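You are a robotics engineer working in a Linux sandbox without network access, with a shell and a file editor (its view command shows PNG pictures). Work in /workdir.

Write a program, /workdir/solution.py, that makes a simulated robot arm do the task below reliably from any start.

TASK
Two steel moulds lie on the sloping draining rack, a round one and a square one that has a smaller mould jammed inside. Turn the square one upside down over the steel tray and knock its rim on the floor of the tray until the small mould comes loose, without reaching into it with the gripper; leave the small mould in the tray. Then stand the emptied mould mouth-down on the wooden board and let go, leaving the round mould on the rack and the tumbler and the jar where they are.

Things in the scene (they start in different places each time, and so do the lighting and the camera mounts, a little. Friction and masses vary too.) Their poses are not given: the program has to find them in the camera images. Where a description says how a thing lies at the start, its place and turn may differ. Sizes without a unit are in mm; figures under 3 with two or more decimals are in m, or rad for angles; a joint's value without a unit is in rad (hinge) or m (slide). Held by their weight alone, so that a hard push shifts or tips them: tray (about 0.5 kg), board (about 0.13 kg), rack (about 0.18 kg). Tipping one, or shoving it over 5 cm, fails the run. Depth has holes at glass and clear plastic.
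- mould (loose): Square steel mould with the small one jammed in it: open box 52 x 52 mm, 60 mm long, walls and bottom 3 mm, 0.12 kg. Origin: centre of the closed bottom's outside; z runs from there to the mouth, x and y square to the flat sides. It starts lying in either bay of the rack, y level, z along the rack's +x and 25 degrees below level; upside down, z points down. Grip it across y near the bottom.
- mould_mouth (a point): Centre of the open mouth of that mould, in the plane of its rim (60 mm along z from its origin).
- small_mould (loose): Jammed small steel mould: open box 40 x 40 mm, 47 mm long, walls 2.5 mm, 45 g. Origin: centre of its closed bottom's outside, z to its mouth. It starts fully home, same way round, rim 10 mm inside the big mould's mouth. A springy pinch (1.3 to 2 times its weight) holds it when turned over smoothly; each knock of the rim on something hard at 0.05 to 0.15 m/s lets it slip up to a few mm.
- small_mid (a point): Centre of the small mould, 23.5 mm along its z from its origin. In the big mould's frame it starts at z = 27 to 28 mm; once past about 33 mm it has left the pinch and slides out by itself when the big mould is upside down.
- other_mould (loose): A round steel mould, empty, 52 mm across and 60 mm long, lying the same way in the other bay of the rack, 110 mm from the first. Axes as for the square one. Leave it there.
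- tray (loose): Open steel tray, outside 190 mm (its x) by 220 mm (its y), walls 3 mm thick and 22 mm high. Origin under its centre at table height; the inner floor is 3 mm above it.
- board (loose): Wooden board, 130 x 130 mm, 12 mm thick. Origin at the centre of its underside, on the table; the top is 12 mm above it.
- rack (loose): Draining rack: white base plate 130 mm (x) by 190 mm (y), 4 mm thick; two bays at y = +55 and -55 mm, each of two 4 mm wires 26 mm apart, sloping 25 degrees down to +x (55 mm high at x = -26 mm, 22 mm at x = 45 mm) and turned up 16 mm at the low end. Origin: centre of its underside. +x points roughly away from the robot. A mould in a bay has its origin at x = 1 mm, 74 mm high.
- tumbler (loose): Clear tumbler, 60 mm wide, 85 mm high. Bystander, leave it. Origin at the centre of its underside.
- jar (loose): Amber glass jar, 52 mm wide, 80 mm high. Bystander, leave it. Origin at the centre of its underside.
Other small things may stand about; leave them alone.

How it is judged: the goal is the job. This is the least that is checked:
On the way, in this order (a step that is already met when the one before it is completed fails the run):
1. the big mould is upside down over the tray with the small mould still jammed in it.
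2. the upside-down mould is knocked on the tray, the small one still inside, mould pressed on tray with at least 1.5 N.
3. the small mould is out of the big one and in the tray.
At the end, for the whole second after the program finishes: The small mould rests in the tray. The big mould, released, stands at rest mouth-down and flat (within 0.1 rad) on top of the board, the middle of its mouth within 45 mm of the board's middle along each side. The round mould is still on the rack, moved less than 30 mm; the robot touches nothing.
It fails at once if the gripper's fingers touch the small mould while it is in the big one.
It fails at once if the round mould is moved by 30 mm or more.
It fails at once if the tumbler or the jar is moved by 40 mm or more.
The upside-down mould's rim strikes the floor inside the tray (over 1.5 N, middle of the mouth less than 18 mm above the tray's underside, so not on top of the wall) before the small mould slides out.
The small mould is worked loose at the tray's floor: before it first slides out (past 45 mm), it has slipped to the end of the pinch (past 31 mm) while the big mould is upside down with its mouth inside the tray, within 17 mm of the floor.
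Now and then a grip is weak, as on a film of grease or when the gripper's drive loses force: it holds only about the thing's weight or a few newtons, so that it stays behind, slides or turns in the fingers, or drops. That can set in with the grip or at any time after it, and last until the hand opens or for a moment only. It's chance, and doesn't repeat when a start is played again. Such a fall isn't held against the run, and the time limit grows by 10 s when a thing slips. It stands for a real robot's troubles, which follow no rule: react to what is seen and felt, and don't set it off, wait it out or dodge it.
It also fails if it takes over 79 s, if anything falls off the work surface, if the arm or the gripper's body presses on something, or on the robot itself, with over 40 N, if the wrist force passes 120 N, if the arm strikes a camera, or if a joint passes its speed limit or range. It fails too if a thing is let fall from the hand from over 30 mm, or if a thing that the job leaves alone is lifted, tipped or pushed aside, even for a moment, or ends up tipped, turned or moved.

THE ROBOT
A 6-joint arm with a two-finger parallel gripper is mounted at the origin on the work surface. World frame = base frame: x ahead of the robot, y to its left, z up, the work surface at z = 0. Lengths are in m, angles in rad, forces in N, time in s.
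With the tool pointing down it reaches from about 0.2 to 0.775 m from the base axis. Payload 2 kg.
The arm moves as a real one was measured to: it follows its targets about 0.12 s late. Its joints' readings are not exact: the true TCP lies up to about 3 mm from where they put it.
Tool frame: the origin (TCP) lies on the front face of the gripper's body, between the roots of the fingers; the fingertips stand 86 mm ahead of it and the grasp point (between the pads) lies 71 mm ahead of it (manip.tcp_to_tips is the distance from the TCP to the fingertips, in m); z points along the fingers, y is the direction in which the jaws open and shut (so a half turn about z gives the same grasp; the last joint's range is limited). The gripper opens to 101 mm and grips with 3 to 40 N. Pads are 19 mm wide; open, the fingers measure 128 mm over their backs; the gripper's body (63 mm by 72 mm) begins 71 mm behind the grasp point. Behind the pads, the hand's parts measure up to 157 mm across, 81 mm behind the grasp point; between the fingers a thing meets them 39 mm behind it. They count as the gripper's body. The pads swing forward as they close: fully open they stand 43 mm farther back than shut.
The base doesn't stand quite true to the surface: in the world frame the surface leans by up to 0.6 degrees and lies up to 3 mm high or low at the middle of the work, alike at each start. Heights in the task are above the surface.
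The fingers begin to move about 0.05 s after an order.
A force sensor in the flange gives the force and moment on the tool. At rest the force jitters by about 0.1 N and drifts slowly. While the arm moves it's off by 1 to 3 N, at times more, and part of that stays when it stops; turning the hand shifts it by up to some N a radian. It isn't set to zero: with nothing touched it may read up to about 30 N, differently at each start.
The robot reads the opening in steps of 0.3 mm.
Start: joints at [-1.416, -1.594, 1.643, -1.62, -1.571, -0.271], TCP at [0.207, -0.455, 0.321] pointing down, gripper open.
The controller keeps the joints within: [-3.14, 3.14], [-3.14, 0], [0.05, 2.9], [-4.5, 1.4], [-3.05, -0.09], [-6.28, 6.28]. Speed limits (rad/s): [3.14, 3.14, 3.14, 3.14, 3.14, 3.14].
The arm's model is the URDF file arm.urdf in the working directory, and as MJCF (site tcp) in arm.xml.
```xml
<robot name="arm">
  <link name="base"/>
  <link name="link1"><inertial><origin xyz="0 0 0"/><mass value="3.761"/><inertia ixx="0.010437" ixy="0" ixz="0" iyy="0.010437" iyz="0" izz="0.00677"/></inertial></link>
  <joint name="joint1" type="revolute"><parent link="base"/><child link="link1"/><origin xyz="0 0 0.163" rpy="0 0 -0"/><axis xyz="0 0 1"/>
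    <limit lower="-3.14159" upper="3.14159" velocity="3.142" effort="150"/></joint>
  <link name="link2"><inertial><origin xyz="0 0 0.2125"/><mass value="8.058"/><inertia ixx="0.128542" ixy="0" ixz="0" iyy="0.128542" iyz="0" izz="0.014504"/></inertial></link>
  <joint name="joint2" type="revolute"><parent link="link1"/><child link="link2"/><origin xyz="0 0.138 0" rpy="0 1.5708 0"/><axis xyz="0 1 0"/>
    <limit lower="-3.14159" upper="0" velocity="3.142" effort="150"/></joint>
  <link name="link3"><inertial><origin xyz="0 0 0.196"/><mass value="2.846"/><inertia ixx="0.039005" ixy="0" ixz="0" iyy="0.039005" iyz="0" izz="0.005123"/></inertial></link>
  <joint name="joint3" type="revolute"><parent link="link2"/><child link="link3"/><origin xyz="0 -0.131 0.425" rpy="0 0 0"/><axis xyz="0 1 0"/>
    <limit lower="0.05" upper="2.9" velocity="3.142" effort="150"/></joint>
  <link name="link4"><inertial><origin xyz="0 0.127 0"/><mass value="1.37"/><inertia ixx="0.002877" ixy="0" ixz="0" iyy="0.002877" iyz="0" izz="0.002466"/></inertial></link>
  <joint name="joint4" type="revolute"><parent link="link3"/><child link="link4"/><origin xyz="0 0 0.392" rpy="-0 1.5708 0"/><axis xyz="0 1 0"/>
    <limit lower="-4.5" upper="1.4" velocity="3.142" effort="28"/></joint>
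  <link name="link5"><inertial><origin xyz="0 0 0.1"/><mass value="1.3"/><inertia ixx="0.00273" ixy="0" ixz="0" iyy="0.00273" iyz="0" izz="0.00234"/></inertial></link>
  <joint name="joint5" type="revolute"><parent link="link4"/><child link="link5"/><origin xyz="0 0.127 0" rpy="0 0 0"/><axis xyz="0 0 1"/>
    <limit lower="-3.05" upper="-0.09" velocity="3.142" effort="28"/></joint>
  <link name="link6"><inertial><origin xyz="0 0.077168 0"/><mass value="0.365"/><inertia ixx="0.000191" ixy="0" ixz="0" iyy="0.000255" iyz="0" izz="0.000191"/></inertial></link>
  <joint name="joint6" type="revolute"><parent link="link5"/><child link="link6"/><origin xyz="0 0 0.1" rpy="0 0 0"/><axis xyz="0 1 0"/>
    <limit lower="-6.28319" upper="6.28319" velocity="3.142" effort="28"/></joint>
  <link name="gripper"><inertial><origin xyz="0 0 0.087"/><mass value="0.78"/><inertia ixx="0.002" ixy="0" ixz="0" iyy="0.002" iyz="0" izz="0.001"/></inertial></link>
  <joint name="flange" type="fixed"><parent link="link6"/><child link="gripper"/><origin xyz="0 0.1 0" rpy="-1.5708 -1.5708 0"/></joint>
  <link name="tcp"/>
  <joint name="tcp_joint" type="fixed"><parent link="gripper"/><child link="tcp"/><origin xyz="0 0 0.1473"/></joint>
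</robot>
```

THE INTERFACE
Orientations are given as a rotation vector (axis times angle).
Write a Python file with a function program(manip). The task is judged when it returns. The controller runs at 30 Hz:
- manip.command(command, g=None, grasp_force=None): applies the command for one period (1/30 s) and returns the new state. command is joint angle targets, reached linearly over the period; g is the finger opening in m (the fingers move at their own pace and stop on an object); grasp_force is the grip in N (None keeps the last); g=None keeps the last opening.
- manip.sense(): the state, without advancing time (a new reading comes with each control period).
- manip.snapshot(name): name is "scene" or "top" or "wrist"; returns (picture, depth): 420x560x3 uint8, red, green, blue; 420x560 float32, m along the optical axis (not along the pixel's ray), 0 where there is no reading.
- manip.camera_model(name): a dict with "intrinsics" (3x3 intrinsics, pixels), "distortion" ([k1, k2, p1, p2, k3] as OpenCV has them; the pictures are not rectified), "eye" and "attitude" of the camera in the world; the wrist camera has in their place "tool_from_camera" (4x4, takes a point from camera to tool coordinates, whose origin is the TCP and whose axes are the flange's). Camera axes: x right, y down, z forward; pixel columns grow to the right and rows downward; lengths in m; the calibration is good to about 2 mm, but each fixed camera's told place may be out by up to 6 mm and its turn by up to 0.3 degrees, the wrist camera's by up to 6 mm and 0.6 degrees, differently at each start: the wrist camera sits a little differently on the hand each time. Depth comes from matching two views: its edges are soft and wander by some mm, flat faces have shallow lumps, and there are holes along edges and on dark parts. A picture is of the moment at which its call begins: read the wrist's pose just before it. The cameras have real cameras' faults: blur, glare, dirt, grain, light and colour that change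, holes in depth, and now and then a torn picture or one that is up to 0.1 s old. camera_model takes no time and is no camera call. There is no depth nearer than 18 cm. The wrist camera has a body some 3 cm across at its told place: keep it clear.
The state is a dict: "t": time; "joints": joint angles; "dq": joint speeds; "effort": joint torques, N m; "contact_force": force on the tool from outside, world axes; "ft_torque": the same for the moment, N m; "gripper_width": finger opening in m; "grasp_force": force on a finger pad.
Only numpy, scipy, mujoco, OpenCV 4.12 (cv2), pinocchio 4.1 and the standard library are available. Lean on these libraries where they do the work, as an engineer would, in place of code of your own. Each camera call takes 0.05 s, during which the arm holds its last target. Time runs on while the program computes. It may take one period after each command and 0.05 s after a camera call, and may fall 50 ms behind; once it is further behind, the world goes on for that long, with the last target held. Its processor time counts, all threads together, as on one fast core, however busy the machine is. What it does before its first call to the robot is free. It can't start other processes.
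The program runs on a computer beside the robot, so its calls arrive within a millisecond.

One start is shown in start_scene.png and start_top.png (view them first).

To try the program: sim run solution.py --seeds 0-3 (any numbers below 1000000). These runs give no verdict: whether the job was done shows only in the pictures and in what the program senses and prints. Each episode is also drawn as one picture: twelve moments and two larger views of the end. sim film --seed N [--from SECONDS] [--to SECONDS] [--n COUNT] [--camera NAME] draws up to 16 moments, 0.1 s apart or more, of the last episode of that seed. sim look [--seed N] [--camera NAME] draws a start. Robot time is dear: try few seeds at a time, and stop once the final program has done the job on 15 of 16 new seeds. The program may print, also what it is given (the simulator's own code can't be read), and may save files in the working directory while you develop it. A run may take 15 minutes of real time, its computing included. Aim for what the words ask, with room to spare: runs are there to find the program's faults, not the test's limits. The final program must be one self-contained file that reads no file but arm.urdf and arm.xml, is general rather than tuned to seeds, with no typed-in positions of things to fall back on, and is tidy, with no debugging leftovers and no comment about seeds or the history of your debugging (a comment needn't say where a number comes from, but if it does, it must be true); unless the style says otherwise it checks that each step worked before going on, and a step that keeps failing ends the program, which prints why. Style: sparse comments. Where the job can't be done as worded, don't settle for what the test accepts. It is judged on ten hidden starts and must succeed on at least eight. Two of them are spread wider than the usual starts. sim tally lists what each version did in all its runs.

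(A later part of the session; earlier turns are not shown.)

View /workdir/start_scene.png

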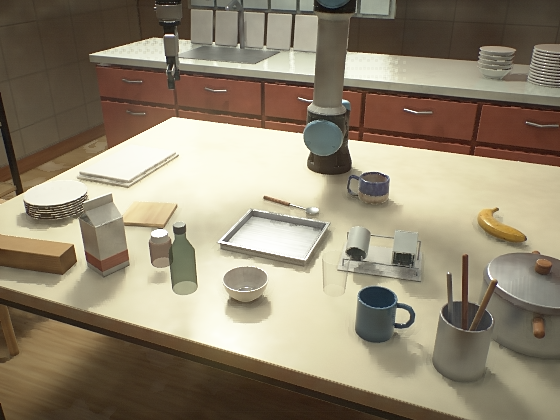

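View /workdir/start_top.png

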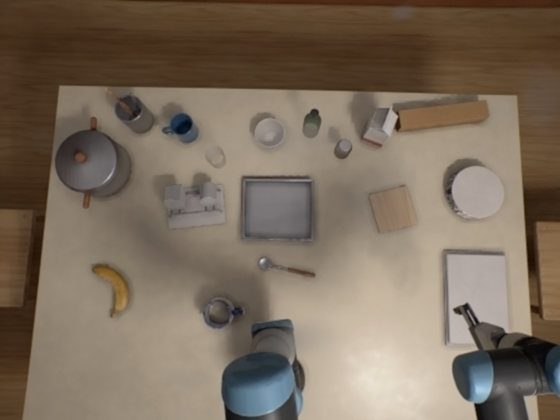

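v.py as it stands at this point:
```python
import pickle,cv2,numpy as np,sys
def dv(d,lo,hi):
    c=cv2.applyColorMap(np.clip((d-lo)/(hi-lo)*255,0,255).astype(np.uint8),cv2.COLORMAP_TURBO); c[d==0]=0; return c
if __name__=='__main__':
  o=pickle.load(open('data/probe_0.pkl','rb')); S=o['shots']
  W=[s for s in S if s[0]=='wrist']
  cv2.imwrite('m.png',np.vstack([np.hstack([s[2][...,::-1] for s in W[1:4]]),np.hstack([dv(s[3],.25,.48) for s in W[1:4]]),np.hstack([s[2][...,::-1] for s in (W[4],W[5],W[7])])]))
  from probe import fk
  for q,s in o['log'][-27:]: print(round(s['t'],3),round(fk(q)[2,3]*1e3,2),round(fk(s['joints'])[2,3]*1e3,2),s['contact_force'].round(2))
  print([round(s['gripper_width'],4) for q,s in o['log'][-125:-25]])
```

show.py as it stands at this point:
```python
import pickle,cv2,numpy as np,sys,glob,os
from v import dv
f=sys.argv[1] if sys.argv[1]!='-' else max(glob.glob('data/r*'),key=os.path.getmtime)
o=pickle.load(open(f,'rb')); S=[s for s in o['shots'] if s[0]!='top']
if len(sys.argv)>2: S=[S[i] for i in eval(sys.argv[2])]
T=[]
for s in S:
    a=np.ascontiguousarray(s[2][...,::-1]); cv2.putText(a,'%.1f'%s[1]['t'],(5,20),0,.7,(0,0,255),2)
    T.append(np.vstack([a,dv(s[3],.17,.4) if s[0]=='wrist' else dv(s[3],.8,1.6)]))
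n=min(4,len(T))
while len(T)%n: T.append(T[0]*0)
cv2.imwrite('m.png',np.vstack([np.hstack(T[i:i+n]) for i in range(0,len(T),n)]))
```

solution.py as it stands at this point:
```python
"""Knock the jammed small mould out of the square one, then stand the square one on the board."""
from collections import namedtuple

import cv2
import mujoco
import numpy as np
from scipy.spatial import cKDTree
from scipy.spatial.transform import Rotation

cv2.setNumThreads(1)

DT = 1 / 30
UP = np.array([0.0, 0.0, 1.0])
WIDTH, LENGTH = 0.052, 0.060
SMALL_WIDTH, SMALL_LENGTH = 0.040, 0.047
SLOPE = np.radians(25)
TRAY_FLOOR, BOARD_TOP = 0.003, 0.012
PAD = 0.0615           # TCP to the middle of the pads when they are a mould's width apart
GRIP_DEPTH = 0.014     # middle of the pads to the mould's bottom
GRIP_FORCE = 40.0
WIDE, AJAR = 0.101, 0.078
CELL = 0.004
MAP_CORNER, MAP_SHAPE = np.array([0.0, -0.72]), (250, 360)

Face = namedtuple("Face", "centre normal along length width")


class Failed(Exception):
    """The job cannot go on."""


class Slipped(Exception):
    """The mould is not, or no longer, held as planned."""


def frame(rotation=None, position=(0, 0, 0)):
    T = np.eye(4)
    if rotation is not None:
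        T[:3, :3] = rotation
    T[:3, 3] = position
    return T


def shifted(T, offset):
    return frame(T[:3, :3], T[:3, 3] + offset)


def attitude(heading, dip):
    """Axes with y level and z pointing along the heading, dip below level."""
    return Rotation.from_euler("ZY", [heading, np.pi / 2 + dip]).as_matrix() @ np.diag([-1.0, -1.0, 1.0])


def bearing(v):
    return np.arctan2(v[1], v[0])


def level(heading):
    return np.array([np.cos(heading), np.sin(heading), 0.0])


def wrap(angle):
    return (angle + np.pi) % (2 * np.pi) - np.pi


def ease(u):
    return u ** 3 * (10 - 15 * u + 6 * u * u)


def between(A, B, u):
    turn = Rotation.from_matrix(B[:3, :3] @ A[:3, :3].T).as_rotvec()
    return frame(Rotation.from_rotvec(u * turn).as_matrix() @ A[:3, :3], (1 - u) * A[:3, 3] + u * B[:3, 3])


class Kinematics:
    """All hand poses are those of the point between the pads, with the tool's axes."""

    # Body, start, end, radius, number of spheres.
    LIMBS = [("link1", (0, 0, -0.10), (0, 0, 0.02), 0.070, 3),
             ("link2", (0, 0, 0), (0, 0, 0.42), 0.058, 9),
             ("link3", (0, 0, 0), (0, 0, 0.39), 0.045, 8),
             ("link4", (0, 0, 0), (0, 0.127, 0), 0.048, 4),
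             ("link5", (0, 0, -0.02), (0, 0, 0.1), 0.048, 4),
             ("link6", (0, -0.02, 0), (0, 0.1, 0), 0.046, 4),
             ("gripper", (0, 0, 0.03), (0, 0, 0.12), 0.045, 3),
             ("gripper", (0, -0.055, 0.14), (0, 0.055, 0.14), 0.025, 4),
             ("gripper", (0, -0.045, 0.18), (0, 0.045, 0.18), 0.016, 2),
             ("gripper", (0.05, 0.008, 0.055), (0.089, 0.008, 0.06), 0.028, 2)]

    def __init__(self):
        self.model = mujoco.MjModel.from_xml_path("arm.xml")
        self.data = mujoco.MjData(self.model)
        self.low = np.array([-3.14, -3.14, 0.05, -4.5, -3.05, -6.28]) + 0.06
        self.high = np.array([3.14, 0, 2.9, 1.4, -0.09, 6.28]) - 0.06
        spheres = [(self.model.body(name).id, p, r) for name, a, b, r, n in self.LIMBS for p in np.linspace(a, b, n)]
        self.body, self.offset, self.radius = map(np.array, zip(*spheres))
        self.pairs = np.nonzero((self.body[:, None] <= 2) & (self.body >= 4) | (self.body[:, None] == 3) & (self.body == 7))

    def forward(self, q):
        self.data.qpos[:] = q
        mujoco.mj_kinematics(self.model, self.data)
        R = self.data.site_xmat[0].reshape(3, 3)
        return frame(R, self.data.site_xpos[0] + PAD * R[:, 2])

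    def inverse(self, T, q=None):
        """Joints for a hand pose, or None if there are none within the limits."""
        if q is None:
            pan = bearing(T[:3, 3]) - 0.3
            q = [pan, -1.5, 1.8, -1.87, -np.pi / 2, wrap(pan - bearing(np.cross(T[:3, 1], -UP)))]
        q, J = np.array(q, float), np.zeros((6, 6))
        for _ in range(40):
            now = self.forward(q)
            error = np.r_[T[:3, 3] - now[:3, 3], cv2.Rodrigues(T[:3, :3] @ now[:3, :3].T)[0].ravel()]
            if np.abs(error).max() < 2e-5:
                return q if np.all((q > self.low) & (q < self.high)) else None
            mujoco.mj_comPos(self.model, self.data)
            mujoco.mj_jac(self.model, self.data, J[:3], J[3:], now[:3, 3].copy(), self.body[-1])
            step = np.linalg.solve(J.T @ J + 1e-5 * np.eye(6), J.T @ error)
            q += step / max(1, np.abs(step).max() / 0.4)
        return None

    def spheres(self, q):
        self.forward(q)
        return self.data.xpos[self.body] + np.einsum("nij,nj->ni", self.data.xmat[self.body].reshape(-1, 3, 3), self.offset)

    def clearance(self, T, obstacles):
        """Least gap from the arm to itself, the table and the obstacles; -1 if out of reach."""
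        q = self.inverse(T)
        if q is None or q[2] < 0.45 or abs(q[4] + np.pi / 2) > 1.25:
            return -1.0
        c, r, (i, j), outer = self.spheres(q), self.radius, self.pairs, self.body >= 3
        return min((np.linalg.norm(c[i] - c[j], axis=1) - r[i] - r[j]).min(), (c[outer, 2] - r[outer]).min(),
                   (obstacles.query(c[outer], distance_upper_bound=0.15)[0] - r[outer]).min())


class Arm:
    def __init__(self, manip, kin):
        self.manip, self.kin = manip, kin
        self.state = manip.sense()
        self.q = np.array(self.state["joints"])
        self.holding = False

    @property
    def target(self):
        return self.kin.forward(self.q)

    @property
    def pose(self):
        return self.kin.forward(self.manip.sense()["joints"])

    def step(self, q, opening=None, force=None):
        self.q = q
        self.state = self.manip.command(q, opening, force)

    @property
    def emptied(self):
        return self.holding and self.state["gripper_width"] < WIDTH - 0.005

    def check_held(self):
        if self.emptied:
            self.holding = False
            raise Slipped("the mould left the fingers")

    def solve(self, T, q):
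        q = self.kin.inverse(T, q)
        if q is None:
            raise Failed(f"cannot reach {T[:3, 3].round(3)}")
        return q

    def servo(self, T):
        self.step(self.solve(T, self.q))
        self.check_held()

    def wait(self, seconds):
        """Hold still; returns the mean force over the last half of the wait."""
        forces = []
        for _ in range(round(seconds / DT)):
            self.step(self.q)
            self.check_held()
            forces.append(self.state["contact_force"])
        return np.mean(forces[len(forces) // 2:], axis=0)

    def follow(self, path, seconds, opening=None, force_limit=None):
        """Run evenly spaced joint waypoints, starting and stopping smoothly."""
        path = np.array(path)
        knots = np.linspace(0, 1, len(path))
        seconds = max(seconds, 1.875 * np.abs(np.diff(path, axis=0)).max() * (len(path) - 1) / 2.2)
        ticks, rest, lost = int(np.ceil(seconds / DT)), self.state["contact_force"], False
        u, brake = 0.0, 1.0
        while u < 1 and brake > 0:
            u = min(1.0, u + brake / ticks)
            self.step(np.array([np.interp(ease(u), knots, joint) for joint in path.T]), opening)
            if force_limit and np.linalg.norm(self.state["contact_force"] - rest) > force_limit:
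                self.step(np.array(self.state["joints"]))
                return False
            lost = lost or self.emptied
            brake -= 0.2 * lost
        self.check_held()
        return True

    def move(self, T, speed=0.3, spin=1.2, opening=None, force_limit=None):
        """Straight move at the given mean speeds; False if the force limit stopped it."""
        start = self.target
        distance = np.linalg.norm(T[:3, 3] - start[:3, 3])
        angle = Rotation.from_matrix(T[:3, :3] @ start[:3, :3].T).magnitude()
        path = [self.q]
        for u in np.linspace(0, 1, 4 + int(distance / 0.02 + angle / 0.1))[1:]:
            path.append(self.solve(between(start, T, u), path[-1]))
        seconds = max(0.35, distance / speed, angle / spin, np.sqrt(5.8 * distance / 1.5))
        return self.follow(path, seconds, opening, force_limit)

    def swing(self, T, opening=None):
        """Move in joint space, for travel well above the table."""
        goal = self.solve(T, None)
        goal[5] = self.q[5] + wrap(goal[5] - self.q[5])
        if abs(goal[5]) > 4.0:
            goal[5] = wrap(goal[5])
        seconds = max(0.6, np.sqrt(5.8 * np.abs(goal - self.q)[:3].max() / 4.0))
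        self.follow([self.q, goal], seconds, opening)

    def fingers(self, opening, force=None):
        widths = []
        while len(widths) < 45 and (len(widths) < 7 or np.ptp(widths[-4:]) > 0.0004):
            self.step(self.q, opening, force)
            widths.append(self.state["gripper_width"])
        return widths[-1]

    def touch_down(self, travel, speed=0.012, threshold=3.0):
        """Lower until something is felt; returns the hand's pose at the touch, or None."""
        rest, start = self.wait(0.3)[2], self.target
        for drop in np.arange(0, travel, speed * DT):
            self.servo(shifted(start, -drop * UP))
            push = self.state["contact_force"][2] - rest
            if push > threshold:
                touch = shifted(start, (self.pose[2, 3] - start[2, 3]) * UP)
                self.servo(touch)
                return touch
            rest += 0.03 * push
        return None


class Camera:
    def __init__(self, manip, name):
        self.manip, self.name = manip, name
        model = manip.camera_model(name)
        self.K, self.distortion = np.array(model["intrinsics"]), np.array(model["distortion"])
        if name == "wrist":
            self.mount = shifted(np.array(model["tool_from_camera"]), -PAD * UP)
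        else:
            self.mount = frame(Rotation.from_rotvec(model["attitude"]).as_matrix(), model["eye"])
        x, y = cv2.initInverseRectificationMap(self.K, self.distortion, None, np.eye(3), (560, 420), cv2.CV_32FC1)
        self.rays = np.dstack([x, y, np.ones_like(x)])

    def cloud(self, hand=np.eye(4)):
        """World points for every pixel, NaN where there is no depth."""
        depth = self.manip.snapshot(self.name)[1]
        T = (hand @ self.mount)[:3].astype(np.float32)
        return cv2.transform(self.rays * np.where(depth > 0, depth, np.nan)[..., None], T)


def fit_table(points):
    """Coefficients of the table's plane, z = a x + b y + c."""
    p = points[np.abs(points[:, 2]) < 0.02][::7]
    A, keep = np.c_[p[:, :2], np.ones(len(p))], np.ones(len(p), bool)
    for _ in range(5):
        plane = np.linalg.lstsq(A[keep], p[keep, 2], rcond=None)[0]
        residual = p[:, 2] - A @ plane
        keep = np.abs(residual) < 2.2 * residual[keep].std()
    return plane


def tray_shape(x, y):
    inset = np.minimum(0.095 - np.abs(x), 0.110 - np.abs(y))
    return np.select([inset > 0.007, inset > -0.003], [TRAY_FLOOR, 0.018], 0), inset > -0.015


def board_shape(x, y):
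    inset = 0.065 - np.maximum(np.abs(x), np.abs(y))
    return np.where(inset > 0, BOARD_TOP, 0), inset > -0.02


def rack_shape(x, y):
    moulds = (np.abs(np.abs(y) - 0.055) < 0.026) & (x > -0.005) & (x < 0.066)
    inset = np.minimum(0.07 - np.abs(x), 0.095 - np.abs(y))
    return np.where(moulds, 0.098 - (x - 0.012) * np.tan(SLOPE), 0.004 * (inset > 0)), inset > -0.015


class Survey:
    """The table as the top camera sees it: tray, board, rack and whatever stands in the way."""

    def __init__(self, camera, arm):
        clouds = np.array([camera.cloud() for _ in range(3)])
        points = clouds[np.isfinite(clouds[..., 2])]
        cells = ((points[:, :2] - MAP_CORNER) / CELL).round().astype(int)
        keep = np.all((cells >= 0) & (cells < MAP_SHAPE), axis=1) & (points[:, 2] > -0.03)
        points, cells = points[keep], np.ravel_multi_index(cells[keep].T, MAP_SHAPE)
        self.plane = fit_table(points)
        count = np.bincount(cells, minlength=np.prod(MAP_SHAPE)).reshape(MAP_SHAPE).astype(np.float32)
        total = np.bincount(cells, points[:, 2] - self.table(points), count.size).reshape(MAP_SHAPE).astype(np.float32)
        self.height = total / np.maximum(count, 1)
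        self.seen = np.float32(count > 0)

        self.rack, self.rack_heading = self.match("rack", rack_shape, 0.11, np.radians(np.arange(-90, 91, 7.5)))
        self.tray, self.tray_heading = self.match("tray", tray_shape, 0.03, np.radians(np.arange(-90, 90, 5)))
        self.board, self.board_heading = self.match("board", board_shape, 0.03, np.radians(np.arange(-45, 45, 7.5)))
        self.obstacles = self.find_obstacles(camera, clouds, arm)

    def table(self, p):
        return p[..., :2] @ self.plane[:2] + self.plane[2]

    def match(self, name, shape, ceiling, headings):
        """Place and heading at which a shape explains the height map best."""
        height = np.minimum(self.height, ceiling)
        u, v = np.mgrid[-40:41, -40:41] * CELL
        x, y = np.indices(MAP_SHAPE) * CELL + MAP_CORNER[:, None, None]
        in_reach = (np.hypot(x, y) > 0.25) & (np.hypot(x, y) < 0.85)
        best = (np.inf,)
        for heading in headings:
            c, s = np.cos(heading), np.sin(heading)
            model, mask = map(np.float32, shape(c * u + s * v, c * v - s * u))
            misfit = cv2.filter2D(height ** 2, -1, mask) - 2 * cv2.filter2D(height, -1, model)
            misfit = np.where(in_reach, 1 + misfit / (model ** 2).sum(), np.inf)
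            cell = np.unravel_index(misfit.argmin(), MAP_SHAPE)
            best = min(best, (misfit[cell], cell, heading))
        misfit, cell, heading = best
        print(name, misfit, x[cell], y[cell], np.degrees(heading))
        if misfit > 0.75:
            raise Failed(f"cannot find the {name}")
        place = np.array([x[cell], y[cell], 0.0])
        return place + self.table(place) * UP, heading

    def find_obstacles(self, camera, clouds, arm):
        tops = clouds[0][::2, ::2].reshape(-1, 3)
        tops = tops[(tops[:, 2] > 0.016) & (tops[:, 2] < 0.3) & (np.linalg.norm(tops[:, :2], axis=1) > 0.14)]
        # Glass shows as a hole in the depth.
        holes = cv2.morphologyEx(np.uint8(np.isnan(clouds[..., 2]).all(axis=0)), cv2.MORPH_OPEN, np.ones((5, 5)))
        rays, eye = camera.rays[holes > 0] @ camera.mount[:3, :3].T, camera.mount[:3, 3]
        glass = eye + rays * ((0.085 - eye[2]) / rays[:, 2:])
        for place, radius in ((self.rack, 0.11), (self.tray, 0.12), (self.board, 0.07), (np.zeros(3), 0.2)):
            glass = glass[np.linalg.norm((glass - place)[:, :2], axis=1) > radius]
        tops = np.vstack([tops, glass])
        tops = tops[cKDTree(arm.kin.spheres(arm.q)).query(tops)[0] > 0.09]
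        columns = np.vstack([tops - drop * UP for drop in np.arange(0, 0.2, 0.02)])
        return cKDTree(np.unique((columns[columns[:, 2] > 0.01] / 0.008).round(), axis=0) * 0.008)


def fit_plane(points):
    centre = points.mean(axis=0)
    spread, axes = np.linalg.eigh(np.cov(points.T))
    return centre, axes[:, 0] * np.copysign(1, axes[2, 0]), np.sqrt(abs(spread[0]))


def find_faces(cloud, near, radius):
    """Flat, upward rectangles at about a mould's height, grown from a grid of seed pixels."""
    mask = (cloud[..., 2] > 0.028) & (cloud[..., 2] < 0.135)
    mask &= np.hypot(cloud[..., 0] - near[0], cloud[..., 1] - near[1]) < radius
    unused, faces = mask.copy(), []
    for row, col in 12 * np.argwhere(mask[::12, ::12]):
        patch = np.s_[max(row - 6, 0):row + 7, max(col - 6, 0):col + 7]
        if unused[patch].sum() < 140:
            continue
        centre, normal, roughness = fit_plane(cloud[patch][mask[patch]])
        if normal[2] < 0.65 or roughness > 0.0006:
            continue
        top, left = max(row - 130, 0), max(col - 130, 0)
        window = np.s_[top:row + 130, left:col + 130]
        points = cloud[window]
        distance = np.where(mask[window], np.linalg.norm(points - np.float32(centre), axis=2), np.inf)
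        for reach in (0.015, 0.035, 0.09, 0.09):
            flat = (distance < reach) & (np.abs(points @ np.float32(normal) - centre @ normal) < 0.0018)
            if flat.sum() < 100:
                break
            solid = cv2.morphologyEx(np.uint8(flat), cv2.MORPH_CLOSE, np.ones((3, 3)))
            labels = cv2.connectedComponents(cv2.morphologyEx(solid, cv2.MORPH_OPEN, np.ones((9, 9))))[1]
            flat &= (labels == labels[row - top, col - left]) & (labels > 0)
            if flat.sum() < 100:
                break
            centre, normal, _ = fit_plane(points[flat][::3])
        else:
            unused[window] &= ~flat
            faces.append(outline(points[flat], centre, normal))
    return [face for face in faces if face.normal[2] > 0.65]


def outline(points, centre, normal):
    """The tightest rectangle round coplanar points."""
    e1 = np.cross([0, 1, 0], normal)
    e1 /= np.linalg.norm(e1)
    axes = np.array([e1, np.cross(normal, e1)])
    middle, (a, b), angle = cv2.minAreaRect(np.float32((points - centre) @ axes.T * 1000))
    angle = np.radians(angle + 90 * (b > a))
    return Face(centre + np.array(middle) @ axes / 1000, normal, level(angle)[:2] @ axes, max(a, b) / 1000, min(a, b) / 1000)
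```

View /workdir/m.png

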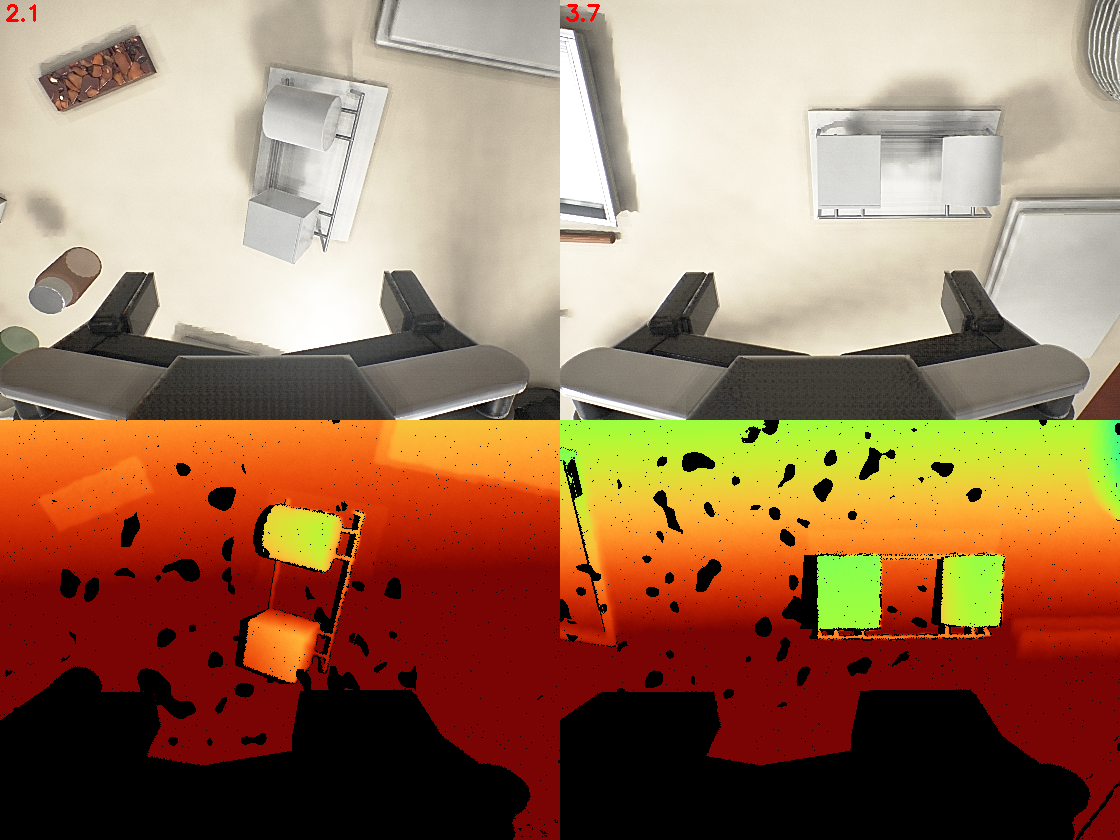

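```bash
cd /workdir; cat > off.py <<'E'
import pickle,glob,os,time,sys
from solution import *
from v import dv
np.set_printoptions(precision=4,suppress=True)
kin=Kinematics()
class Fake:
    def __init__(s,f): s.o=pickle.load(open(f,'rb')); s.i=0
    def camera_model(s,n): return s.o['cams'][n]
    def sense(s): return s.o['shots'][s.i][1]
    def snapshot(s,n): s.i+=1; return s.o['shots'][s.i-1][2:]
    def cloud(s,i):
        s.i=i; n=s.o['shots'][i][0]; c=Camera(s,n); return c.cloud(kin.forward(s.sense()['joints'])) if n=='wrist' else c.cloud()
def last(k=1): return sorted(glob.glob('data/r*'),key=os.path.getmtime)[-k]
E
python -c "
from off import *
F=Fake(last()); a=Arm(F,kin); S=Survey(Camera(F,'top'),a)
P=F.cloud(4); p=P[160:173,280:293].reshape(-1,3); print(np.isnan(p[:,0]).sum(),fit_plane(p[np.isfinite(p[:,0])]))
p=P[145:195,265:312].reshape(-1,3); print(fit_plane(p[np.isfinite(p[:,0])]))
print(F.o['shots'][4][3][160:166,280:290])
cv2.imwrite('m.png',cv2.resize(dv(np.where(S.seen,S.height,0),-.01,.03)[::-1,::-1],None,fx=4,fy=4,interpolation=0))
"
```

View /workdir/m.png

```text
rack 0.21096343 0.444 -0.38799999999999996 0.0
tray 0.58138645 0.512 0.028000000000000025 -10.0
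board 0.09254348 0.652 0.28800000000000003 -22.5
0 (array([ 0.4869, -0.3257,  0.0874], dtype=float32), array([0.4297, 0.0534, 0.9014]), np.float64(0.0006982243998471771))
(array([ 0.4843, -0.3273,  0.0886], dtype=float32), array([ 0.4207, -0.0069,  0.9072]), np.float64(0.0007026198143497992))
[[0.2799 0.2803 0.2791 0.279  0.2802 0.2793 0.2794 0.2794 0.28   0.2798]
 [0.2792 0.2804 0.2788 0.2797 0.2804 0.2807 0.2801 0.2798 0.2795 0.2788]
 [0.28   0.2805 0.279  0.279  0.2792 0.2793 0.2792 0.2804 0.2793 0.2799]
 [0.2804 0.2779 0.2806 0.2793 0.2788 0.2792 0.28   0.2792 0.2795 0.2801]
 [0.2798 0.2799 0.2785 0.2815 0.2796 0.2792 0.2786 0.28   0.2793 0.2802]
 [0.2808 0.2812 0.2803 0.2796 0.2812 0.2806 0.2802 0.2802 0.2808 0.2794]]
```

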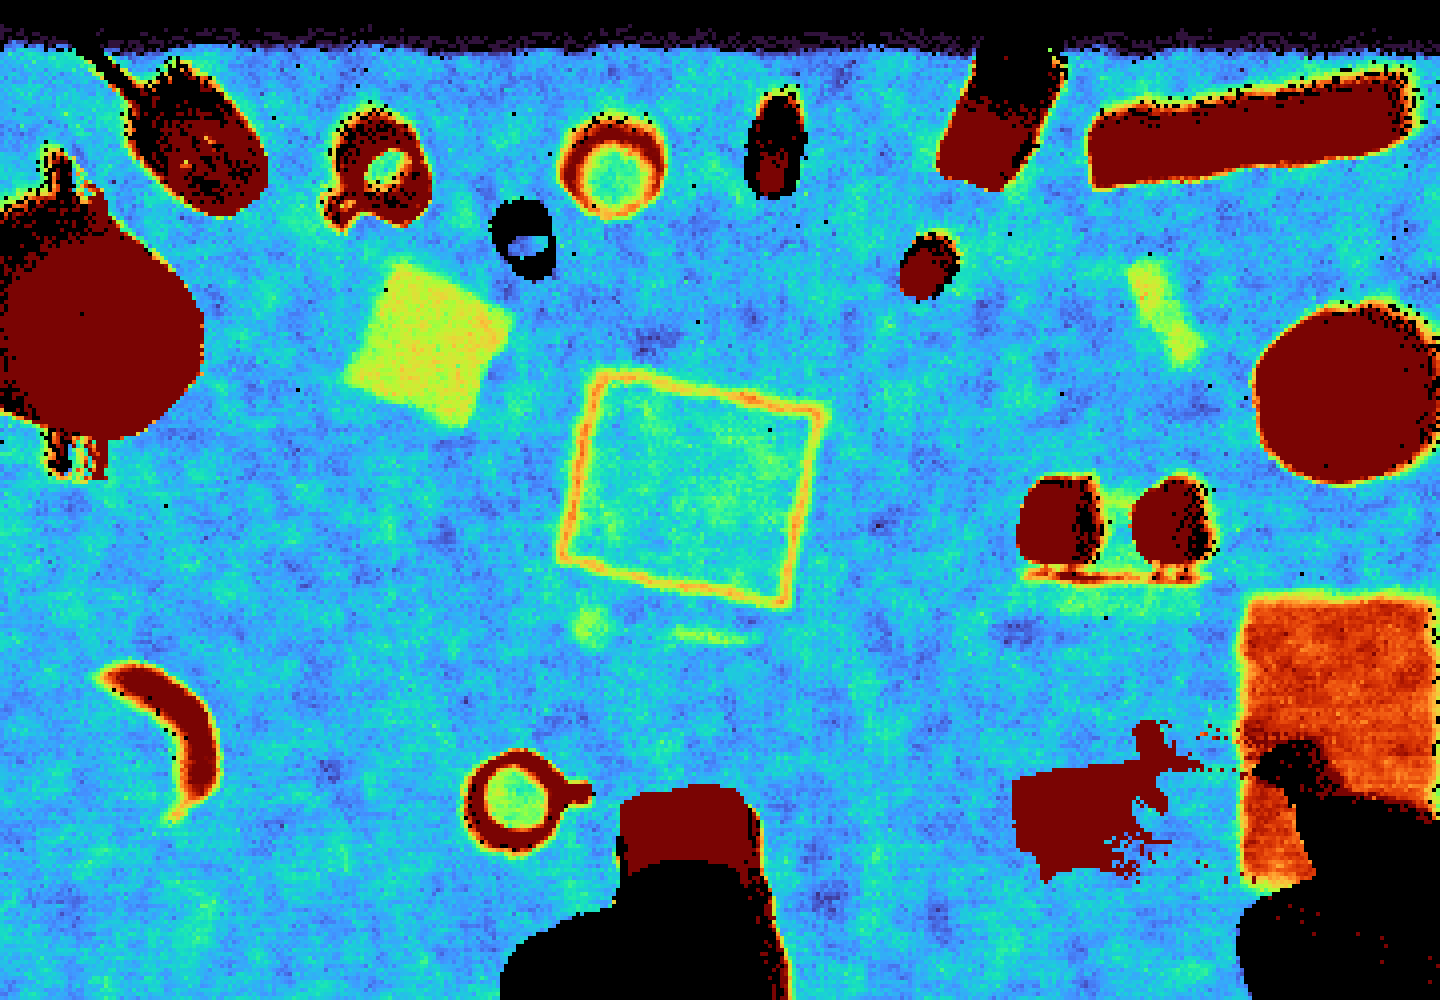

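```bash
cd /workdir; python - <<'E'
s=open('solution.py').read()
s=s.replace("depth = self.manip.snapshot(self.name)[1]","depth = cv2.medianBlur(self.manip.snapshot(self.name)[1], 5)")
s=s.replace("roughness > 0.0006","roughness > 0.0008")
s=s.replace("[inset > 0.007, inset > -0.003], [TRAY_FLOOR, 0.018], 0), inset > -0.015","[inset > 0.007, inset > -0.006], [TRAY_FLOOR, 0.018], 0), inset > -0.025")
s=s.replace("""            misfit = cv2.filter2D(height ** 2""","""            model = cv2.GaussianBlur(model, (0, 0), 0.8)
            misfit = cv2.filter2D(height ** 2""")
open('solution.py','w').write(s)
E
sim run t1.py --seeds 0; python show.py -
```

View /workdir/m.png

```text
seed 0: ran (26.07 s, 0.61 s of it while the program computed)
  peaks (forces smoothed over 0.04 s; joint_speed as a share of its limit): {'wrist_N': 12.4, 'joint_speed': 0.6}
  printed:
    rack 0.15003097 0.444 -0.39199999999999996 0.0
    tray 0.19894975 0.512 0.028000000000000025 -10.0
    board 0.03794527 0.652 0.28800000000000003 -22.5
    t 0.7583
    2.075
       Face(centre=array([ 0.484 , -0.3234,  0.0894]), normal=array([ 0.4041, -0.0062,  0.9147]), along=array([ 0.9146,  0.0187, -0.4039]), length=0.05864441299438477, width=0.051089675903320315)
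    3.625
       Face(centre=array([ 0.4822, -0.3276,  0.0895]), normal=array([ 0.4248, -0.0139,  0.9052]), along=array([ 0.9051,  0.0271, -0.4243]), length=0.06077817153930664, width=0.05120354080200195)
    4.9083
       Face(centre=array([ 0.4816, -0.3281,  0.086 ]), normal=array([ 0.4119, -0.0081,  0.9112]), along=array([ 0.9112,  0.0114, -0.4118]), length=0.0619378662109375, width=0.05165771865844727)
    cal [ 0.4856 -0.327   0.0872  0.0039 -0.001   0.0016] [ 0.0001  0.0001 -0.0005 -0.     -0.0003  0.     -0.      0.0002  0.0005
      0.0008 -0.0002  0.0003]
    pad [ 0.4602 -0.3273  0.0704] [np.float64(0.008), np.float64(0.008), np.float64(0.008), np.float64(0.009), np.float64(0.008), np.float64(0.008), np.float64(0.007), np.float64(0.007)]
    f [ -1.4209   3.5608 -12.1367]
    width 0.051404000000000005 [-4.1098  4.7789 -8.8356] 38.3706334233284
    touch 0.0004936204540099479 13.8917
    [-2.6253  3.0217 -9.1457]
    14.7583 [-2.6495  2.9984 -9.0551] [ 0.0821 -1.0795 -0.0162]
    15.725 [-2.6745  3.2622 -8.9877] [ 0.0916 -1.0752 -0.0187]
    16.6917 [-2.6232  3.0997 -9.2133] [ 0.0752 -1.0769 -0.0185]
    17.6583 [-2.479   3.197  -9.1691] [ 0.0825 -1.0777 -0.0255]
    18.625 [-2.4587  3.3952 -9.198 ] [ 0.0954 -1.0824 -0.0282]
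    19.5917 [-2.4636  3.5963 -9.0319] [ 0.0997 -1.0793 -0.026 ]
    20.5583 [-2.4805  3.411  -8.9586] [ 0.1013 -1.0772 -0.0212]
    21.525 [-2.6713  3.5075 -9.1154] [ 0.0996 -1.0746 -0.0213]
    []
    saved data/r2_3635.pkl
seed 0 drawn, picture: /workdir/pics/film_3_0.png
1 run
```

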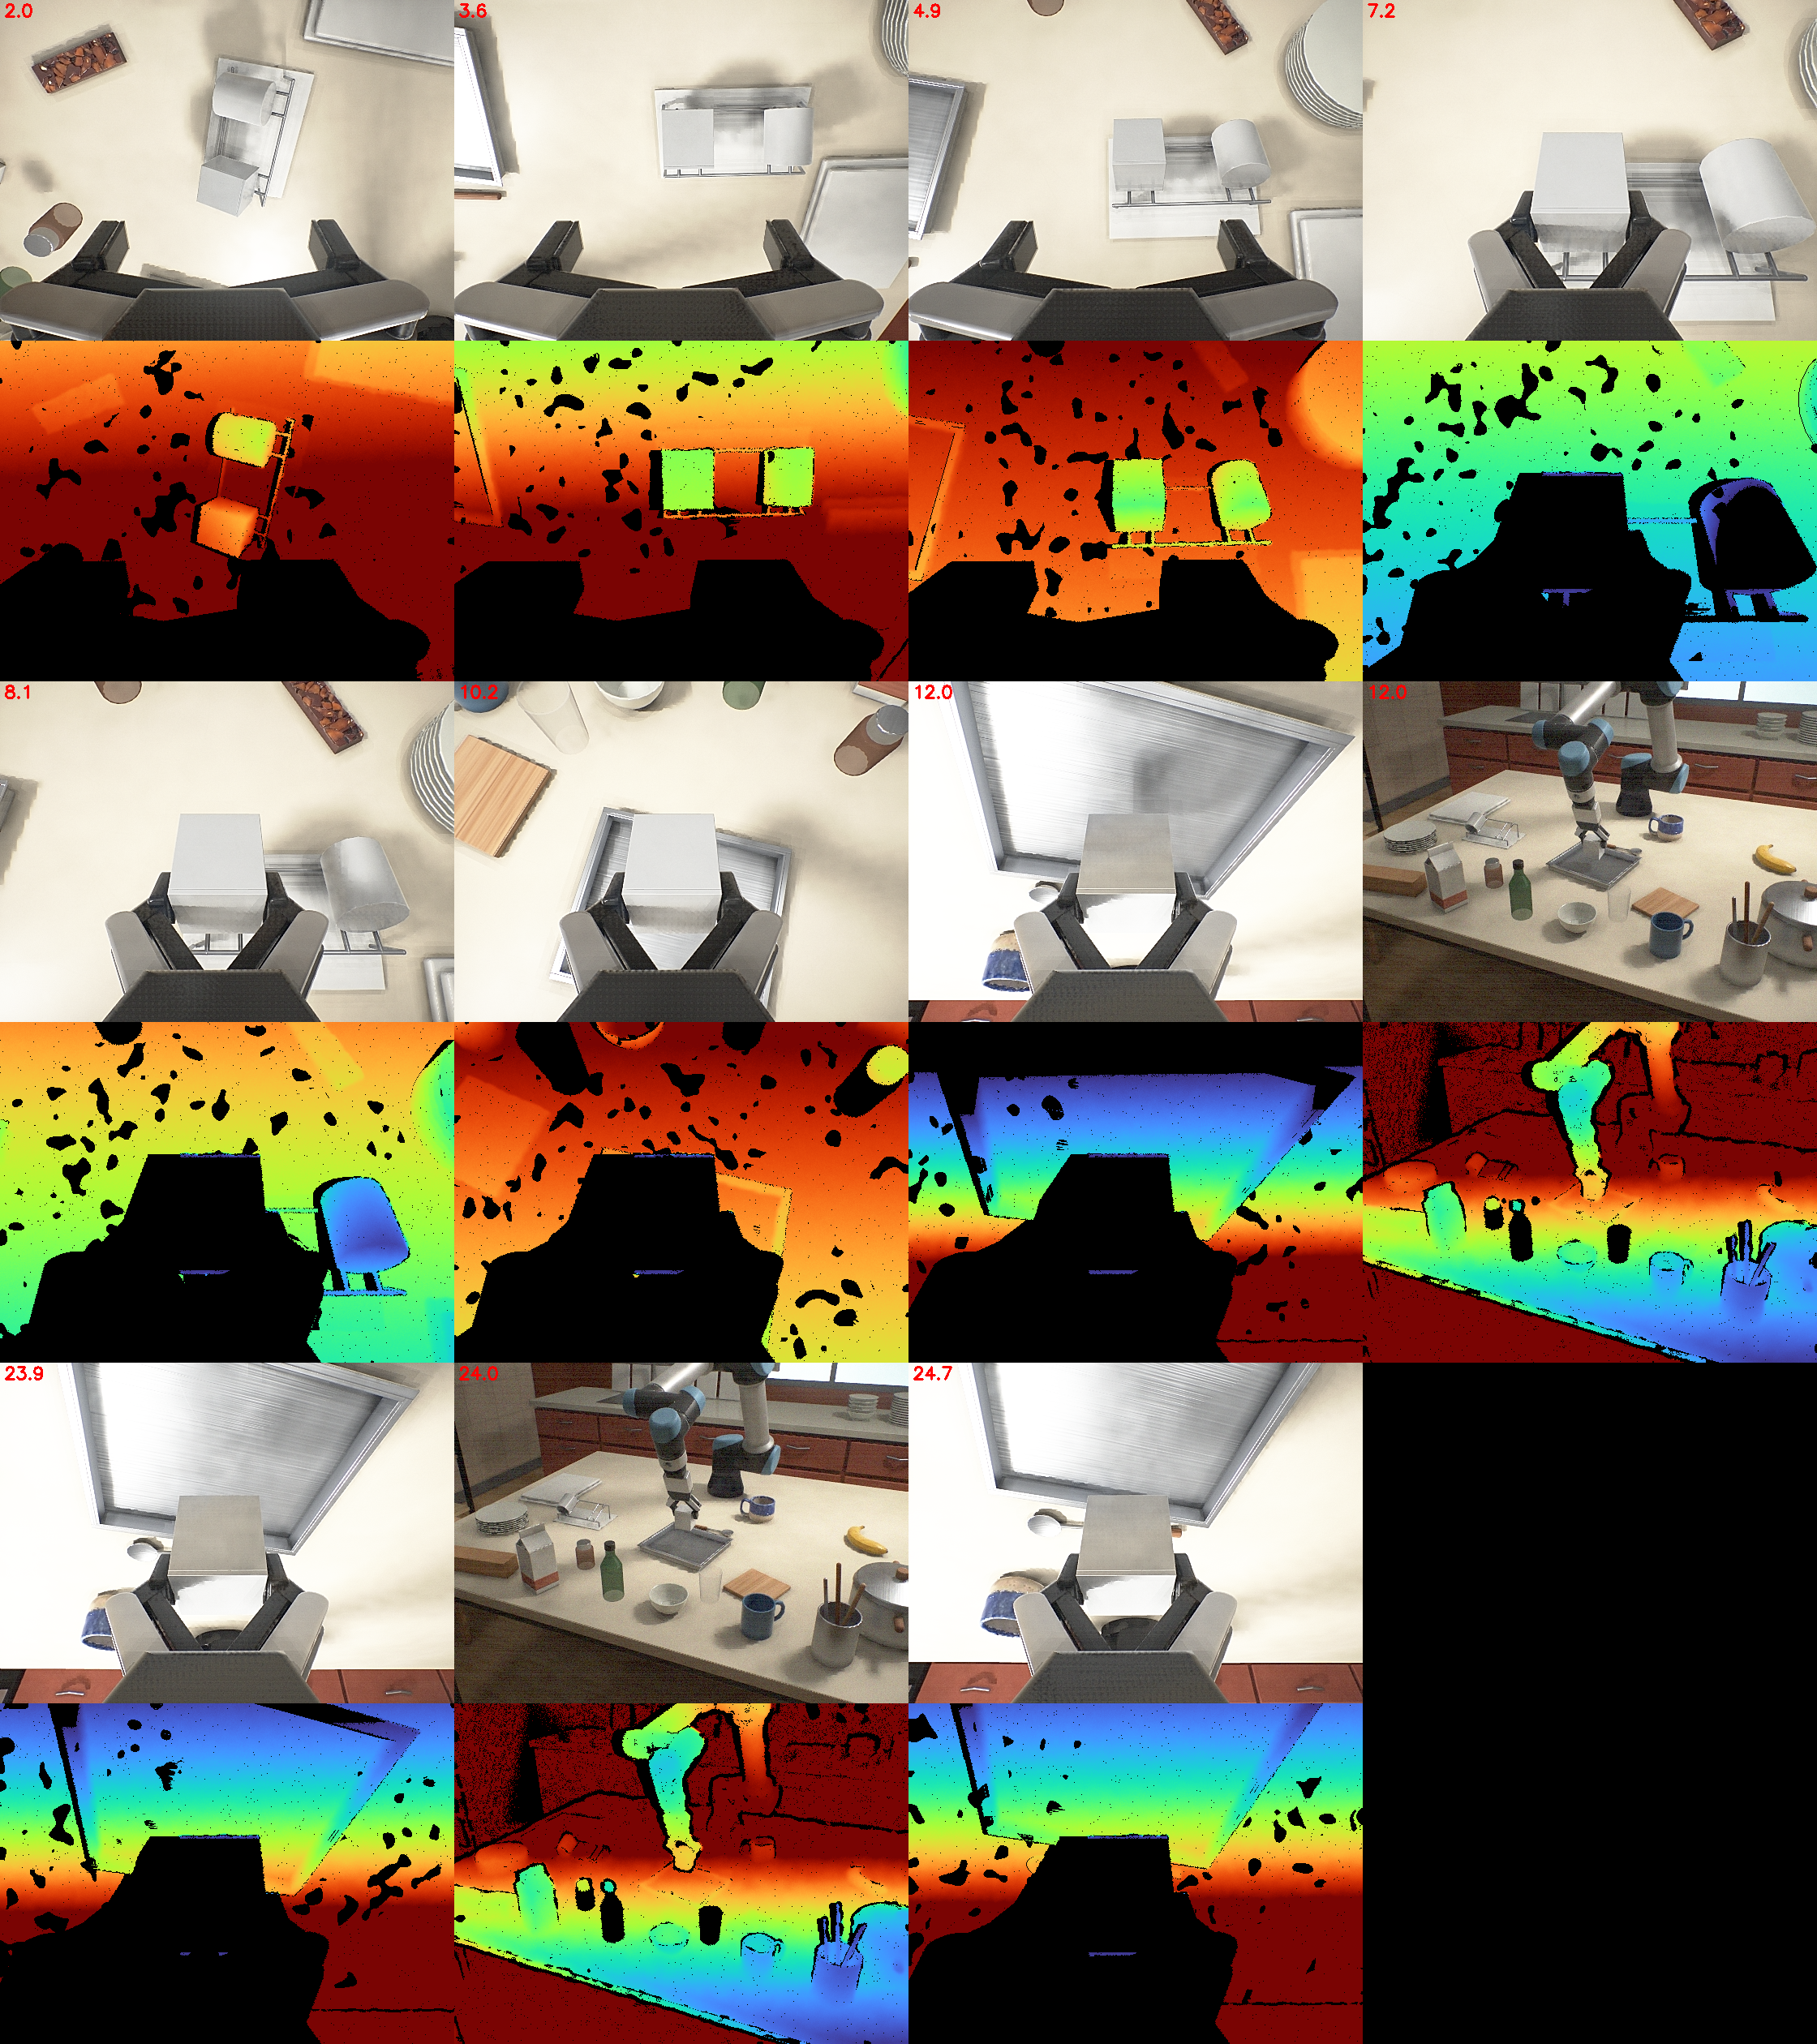

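```bash
cd /workdir; cat > tr.py <<'E'
from off import *
F=Fake(last()); a,b=map(float,sys.argv[1:3]); z0=None
for q,s in F.o['log']:
    if a<=s['t']<=b: print('%.2f cmd %.2f z %.2f'%(s['t'],kin.forward(q)[2,3]*1e3,kin.forward(s['joints'])[2,3]*1e3),s['contact_force'].round(1),s['ft_torque'].round(2),round(s['gripper_width'],4),round(s['grasp_force'],1))
E
python tr.py 13.6 14.1; echo; python tr.py 14.7 15.3; echo;  python tr.py 16.7 17.3; echo; python tr.py 6.3 7.6
```

```text
13.62 cmd 54.33 z 55.58 [-2.8  3.  -8.8] [ 0.09 -1.07 -0.01] 0.0514 40.2
13.66 cmd 53.93 z 55.19 [-2.6  2.9 -8.7] [ 0.08 -1.07 -0.02] 0.0514 40.2
13.69 cmd 53.53 z 54.79 [-2.5  3.4 -8.5] [ 0.09 -1.07 -0.02] 0.0514 40.2
13.72 cmd 53.13 z 54.39 [-2.9  3.1 -8.8] [ 0.08 -1.08 -0.02] 0.0514 40.2
13.76 cmd 52.73 z 53.98 [-2.4  3.2 -8.9] [ 0.09 -1.08 -0.03] 0.0514 40.2
13.79 cmd 52.33 z 53.59 [-2.7  3.  -8.7] [ 0.1  -1.08 -0.02] 0.0514 40.2
13.82 cmd 51.93 z 53.21 [-2.6  3.2 -8.7] [ 0.09 -1.08 -0.02] 0.0514 40.2
13.86 cmd 51.53 z 52.82 [-1.7  2.8  1.7] [0.17 0.24 0.01] 0.0514 41.1
13.89 cmd 52.82 z 52.73 [-2.9  3.5  5.7] [ 0.32  1.2  -0.03] 0.0514 41.3
13.93 cmd 52.89 z 52.78 [-3.1  3.3  2.9] [ 0.31  0.8  -0.05] 0.0514 41.1
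13.96 cmd 53.31 z 52.87 [-3.6  3.5 -1.9] [ 0.23  0.08 -0.04] 0.0514 40.6
13.99 cmd 54.24 z 52.94 [-3.2  3.5 -6.1] [ 0.18 -0.53 -0.03] 0.0514 40.2
14.03 cmd 55.64 z 53.11 [-2.6  3.4 -9. ] [ 0.1  -1.11 -0.02] 0.0514 40.2
14.06 cmd 57.39 z 53.56 [-2.8  3.8 -9. ] [ 0.11 -1.1  -0.02] 0.0514 40.2
14.09 cmd 59.25 z 54.40 [-3.   3.4 -9.1] [ 0.1  -1.09 -0.02] 0.0514 40.2

14.72 cmd 63.82 z 63.73 [-2.6  3.  -9.2] [ 0.08 -1.08 -0.02] 0.0514 40.2
14.76 cmd 63.82 z 63.72 [-2.5  3.  -9.2] [ 0.08 -1.08 -0.02] 0.0514 40.2
14.79 cmd 60.82 z 63.71 [-2.8  3.  -9. ] [ 0.08 -1.05 -0.02] 0.0514 40.2
14.82 cmd 57.82 z 63.36 [-2.8  3.2 -8. ] [ 0.08 -1.   -0.01] 0.0514 40.2
14.86 cmd 54.82 z 62.26 [-2.8  2.9 -8.2] [ 0.08 -1.01 -0.02] 0.0514 40.2
14.89 cmd 51.82 z 60.40 [-2.6  2.9 -8.2] [ 0.08 -1.03 -0.02] 0.0514 40.2
14.93 cmd 48.82 z 58.09 [-2.4  2.8 -8.8] [ 0.09 -1.06 -0.02] 0.0514 40.2
14.96 cmd 53.82 z 55.51 [-2.6  3.4 -8.8] [ 0.1  -1.15 -0.02] 0.0514 40.2
14.99 cmd 58.82 z 53.67 [ -2.6   3.3 -11.1] [ 0.11 -1.29 -0.02] 0.0514 40.3
15.03 cmd 63.82 z 53.70 [ -3.1   3.2 -11.2] [ 0.11 -1.22 -0.03] 0.0514 40.3
15.06 cmd 63.82 z 55.59 [-3.1  3.4 -9.9] [ 0.1  -1.13 -0.02] 0.0514 40.3
15.09 cmd 63.82 z 58.25 [-3.1  3.7 -8. ] [ 0.09 -1.   -0.02] 0.0514 40.3
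15.12 cmd 63.82 z 60.44 [-3.   3.5 -7.9] [ 0.09 -1.01 -0.02] 0.0514 40.3
15.16 cmd 63.82 z 61.88 [-3.   3.2 -8.5] [ 0.07 -1.02 -0.01] 0.0514 40.3
15.19 cmd 63.82 z 62.73 [-2.4  3.4 -8.4] [ 0.09 -1.04 -0.02] 0.0514 40.3
15.22 cmd 63.82 z 63.19 [-2.7  3.2 -8.4] [ 0.09 -1.04 -0.02] 0.0514 40.3
15.26 cmd 63.82 z 63.43 [-2.7  3.1 -8.9] [ 0.08 -1.06 -0.01] 0.0514 40.3
15.29 cmd 63.82 z 63.56 [-2.7  3.3 -8.9] [ 0.08 -1.07 -0.02] 0.0514 40.3

16.73 cmd 60.42 z 63.71 [-2.7  3.4 -8.9] [ 0.09 -1.03 -0.03] 0.0514 40.3
16.76 cmd 57.02 z 63.31 [-2.8  3.6 -8. ] [ 0.08 -0.98 -0.03] 0.0514 40.3
16.79 cmd 53.62 z 62.06 [-2.5  3.1 -8.4] [ 0.08 -1.01 -0.01] 0.0514 40.3
16.82 cmd 50.22 z 59.96 [-2.1  3.5 -7.7] [ 0.09 -1.02 -0.03] 0.0514 40.3
16.86 cmd 46.82 z 57.34 [-2.2  3.1 -8. ] [ 0.09 -1.04 -0.03] 0.0514 40.3
16.89 cmd 52.49 z 54.40 [-1.4  2.7 -8.9] [ 0.08 -1.17 -0.02] 0.0514 40.3
16.93 cmd 58.15 z 52.46 [ 3.3 -1.3 19.2] [-0.55  1.88  0.42] 0.0514 43.2
16.96 cmd 63.82 z 53.05 [ -2.3   3.1 -10.9] [ 0.16 -1.3  -0.06] 0.0514 40.4
16.99 cmd 63.82 z 54.90 [ -2.7   2.9 -10.4] [ 0.11 -1.12 -0.04] 0.0514 40.4
17.02 cmd 63.82 z 57.69 [-2.9  3.4 -7.6] [ 0.1  -1.   -0.03] 0.0514 40.4
17.06 cmd 63.82 z 60.09 [-2.1  3.2 -7.5] [ 0.09 -1.02 -0.03] 0.0514 40.4
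17.09 cmd 63.82 z 61.67 [-2.3  3.3 -7.6] [ 0.09 -1.02 -0.02] 0.0514 40.4
17.12 cmd 63.82 z 62.60 [-2.6  3.3 -8. ] [ 0.09 -1.04 -0.02] 0.0514 40.4
17.16 cmd 63.82 z 63.12 [-2.8  3.4 -8.6] [ 0.09 -1.05 -0.02] 0.0514 40.4
17.19 cmd 63.82 z 63.39 [-2.5  3.3 -8.9] [ 0.09 -1.07 -0.01] 0.0514 40.4
17.23 cmd 63.82 z 63.54 [-2.6  3.1 -9. ] [ 0.09 -1.07 -0.02] 0.0514 40.4
17.26 cmd 63.82 z 63.63 [-2.6  3.3 -9. ] [ 0.09 -1.07 -0.02] 0.0514 40.4
17.29 cmd 63.82 z 63.67 [-2.6  2.9 -9.1] [ 0.09 -1.07 -0.02] 0.0514 40.4

6.31 cmd 70.45 z 70.80 [ -1.7   3.4 -12.5] [-0.04  1.37  0.09] 0.0781 0.0
6.34 cmd 70.45 z 70.61 [ -1.4   3.5 -12.3] [-0.03  1.37  0.09] 0.0781 0.0
6.38 cmd 70.45 z 70.53 [ -1.2   3.7 -12.4] [-0.03  1.35  0.09] 0.0781 0.0
6.41 cmd 70.45 z 70.50 [ -1.3   3.6 -12.2] [-0.03  1.36  0.09] 0.0781 0.0
6.44 cmd 70.45 z 70.46 [ -1.5   3.7 -12.2] [-0.03  1.36  0.09] 0.0781 0.0
6.47 cmd 70.45 z 70.44 [ -1.6   3.8 -11.9] [-0.03  1.36  0.09] 0.0781 0.0
6.51 cmd 70.45 z 70.44 [ -1.6   3.4 -12.1] [-0.03  1.37  0.09] 0.0781 0.0
6.54 cmd 70.45 z 70.44 [ -1.5   3.6 -12. ] [-0.04  1.36  0.09] 0.0781 0.0
6.58 cmd 70.45 z 70.44 [ -1.5   3.5 -12.2] [-0.04  1.37  0.09] 0.0781 0.0
6.61 cmd 70.45 z 70.45 [ -1.4   3.7 -12.3] [-0.03  1.36  0.1 ] 0.0781 0.0
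6.64 cmd 70.45 z 70.43 [ -1.4   3.5 -12. ] [-0.03  1.37  0.09] 0.0781 0.0
6.67 cmd 70.45 z 70.45 [ -1.5   3.6 -11.9] [-0.03  1.37  0.1 ] 0.0781 0.0
6.71 cmd 70.45 z 70.45 [ -1.5   3.5 -12.3] [-0.04  1.35  0.08] 0.077 0.0
6.74 cmd 70.45 z 70.45 [ -1.3   3.6 -12.3] [-0.04  1.35  0.08] 0.073 0.0
6.78 cmd 70.45 z 70.45 [ -1.2   3.4 -12.3] [-0.04  1.36  0.09] 0.0687 0.0
6.81 cmd 70.45 z 70.45 [ -1.1   3.3 -12.3] [-0.04  1.36  0.08] 0.0645 0.0
6.84 cmd 70.45 z 70.44 [ -1.4   3.6 -12.3] [-0.04  1.37  0.09] 0.0602 0.0
6.88 cmd 70.45 z 70.45 [ -1.4   3.4 -12.3] [-0.03  1.37  0.09] 0.0559 0.0
6.91 cmd 70.45 z 70.46 [-5.4  1.1 -8. ] [-0.38  1.44 -0.17] 0.052 4.8
6.94 cmd 70.45 z 70.60 [-4.6  4.9 -8.5] [0.38 1.43 0.4 ] 0.0514 38.2
6.97 cmd 70.45 z 70.60 [-4.1  4.8 -8.6] [0.33 1.39 0.36] 0.0514 38.3
7.01 cmd 70.45 z 70.62 [-4.1  4.6 -8.6] [0.32 1.39 0.36] 0.0514 38.3
7.04 cmd 70.45 z 70.61 [-4.1  4.9 -8.6] [0.33 1.39 0.36] 0.0514 38.3
7.08 cmd 70.45 z 70.61 [-4.   4.7 -8.8] [0.32 1.39 0.36] 0.0514 38.4
7.11 cmd 70.45 z 70.61 [-4.2  4.8 -8.9] [0.31 1.39 0.36] 0.0514 38.4
7.14 cmd 70.45 z 70.61 [-4.   4.7 -8.7] [0.32 1.39 0.36] 0.0514 38.4
7.17 cmd 70.45 z 70.61 [-4.2  4.9 -9. ] [0.32 1.39 0.35] 0.0514 38.4
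7.21 cmd 70.45 z 70.60 [-4.2  4.7 -8.8] [0.32 1.39 0.36] 0.0514 38.4
7.24 cmd 70.45 z 70.60 [-3.9  4.8 -8.8] [0.31 1.39 0.36] 0.0514 38.4
7.33 cmd 70.53 z 70.60 [-3.9  4.8 -8.7] [0.32 1.38 0.35] 0.0514 38.4
7.36 cmd 71.08 z 70.62 [-3.8  4.6 -9.2] [0.29 1.39 0.33] 0.0514 38.5
7.39 cmd 72.39 z 70.67 [ -2.9   4.3 -10.8] [0.19 1.51 0.26] 0.0514 39.1
7.42 cmd 74.58 z 70.85 [ -2.1   3.6 -14.5] [-0.05  1.85  0.08] 0.0514 40.0
7.46 cmd 77.64 z 71.44 [ -1.6   3.7 -14.6] [-0.04  1.77  0.09] 0.0514 40.1
7.49 cmd 81.45 z 72.71 [ -1.4   3.8 -14.4] [-0.03  1.76  0.1 ] 0.0514 40.1
7.53 cmd 85.80 z 74.70 [ -1.1   3.8 -14.8] [-0.03  1.76  0.09] 0.0514 40.1
7.56 cmd 90.44 z 77.41 [ -1.2   3.9 -14.8] [-0.03  1.77  0.09] 0.0514 40.1
7.59 cmd 95.08 z 80.76 [ -1.3   3.6 -15. ] [-0.04  1.75  0.1 ] 0.0514 40.1
```

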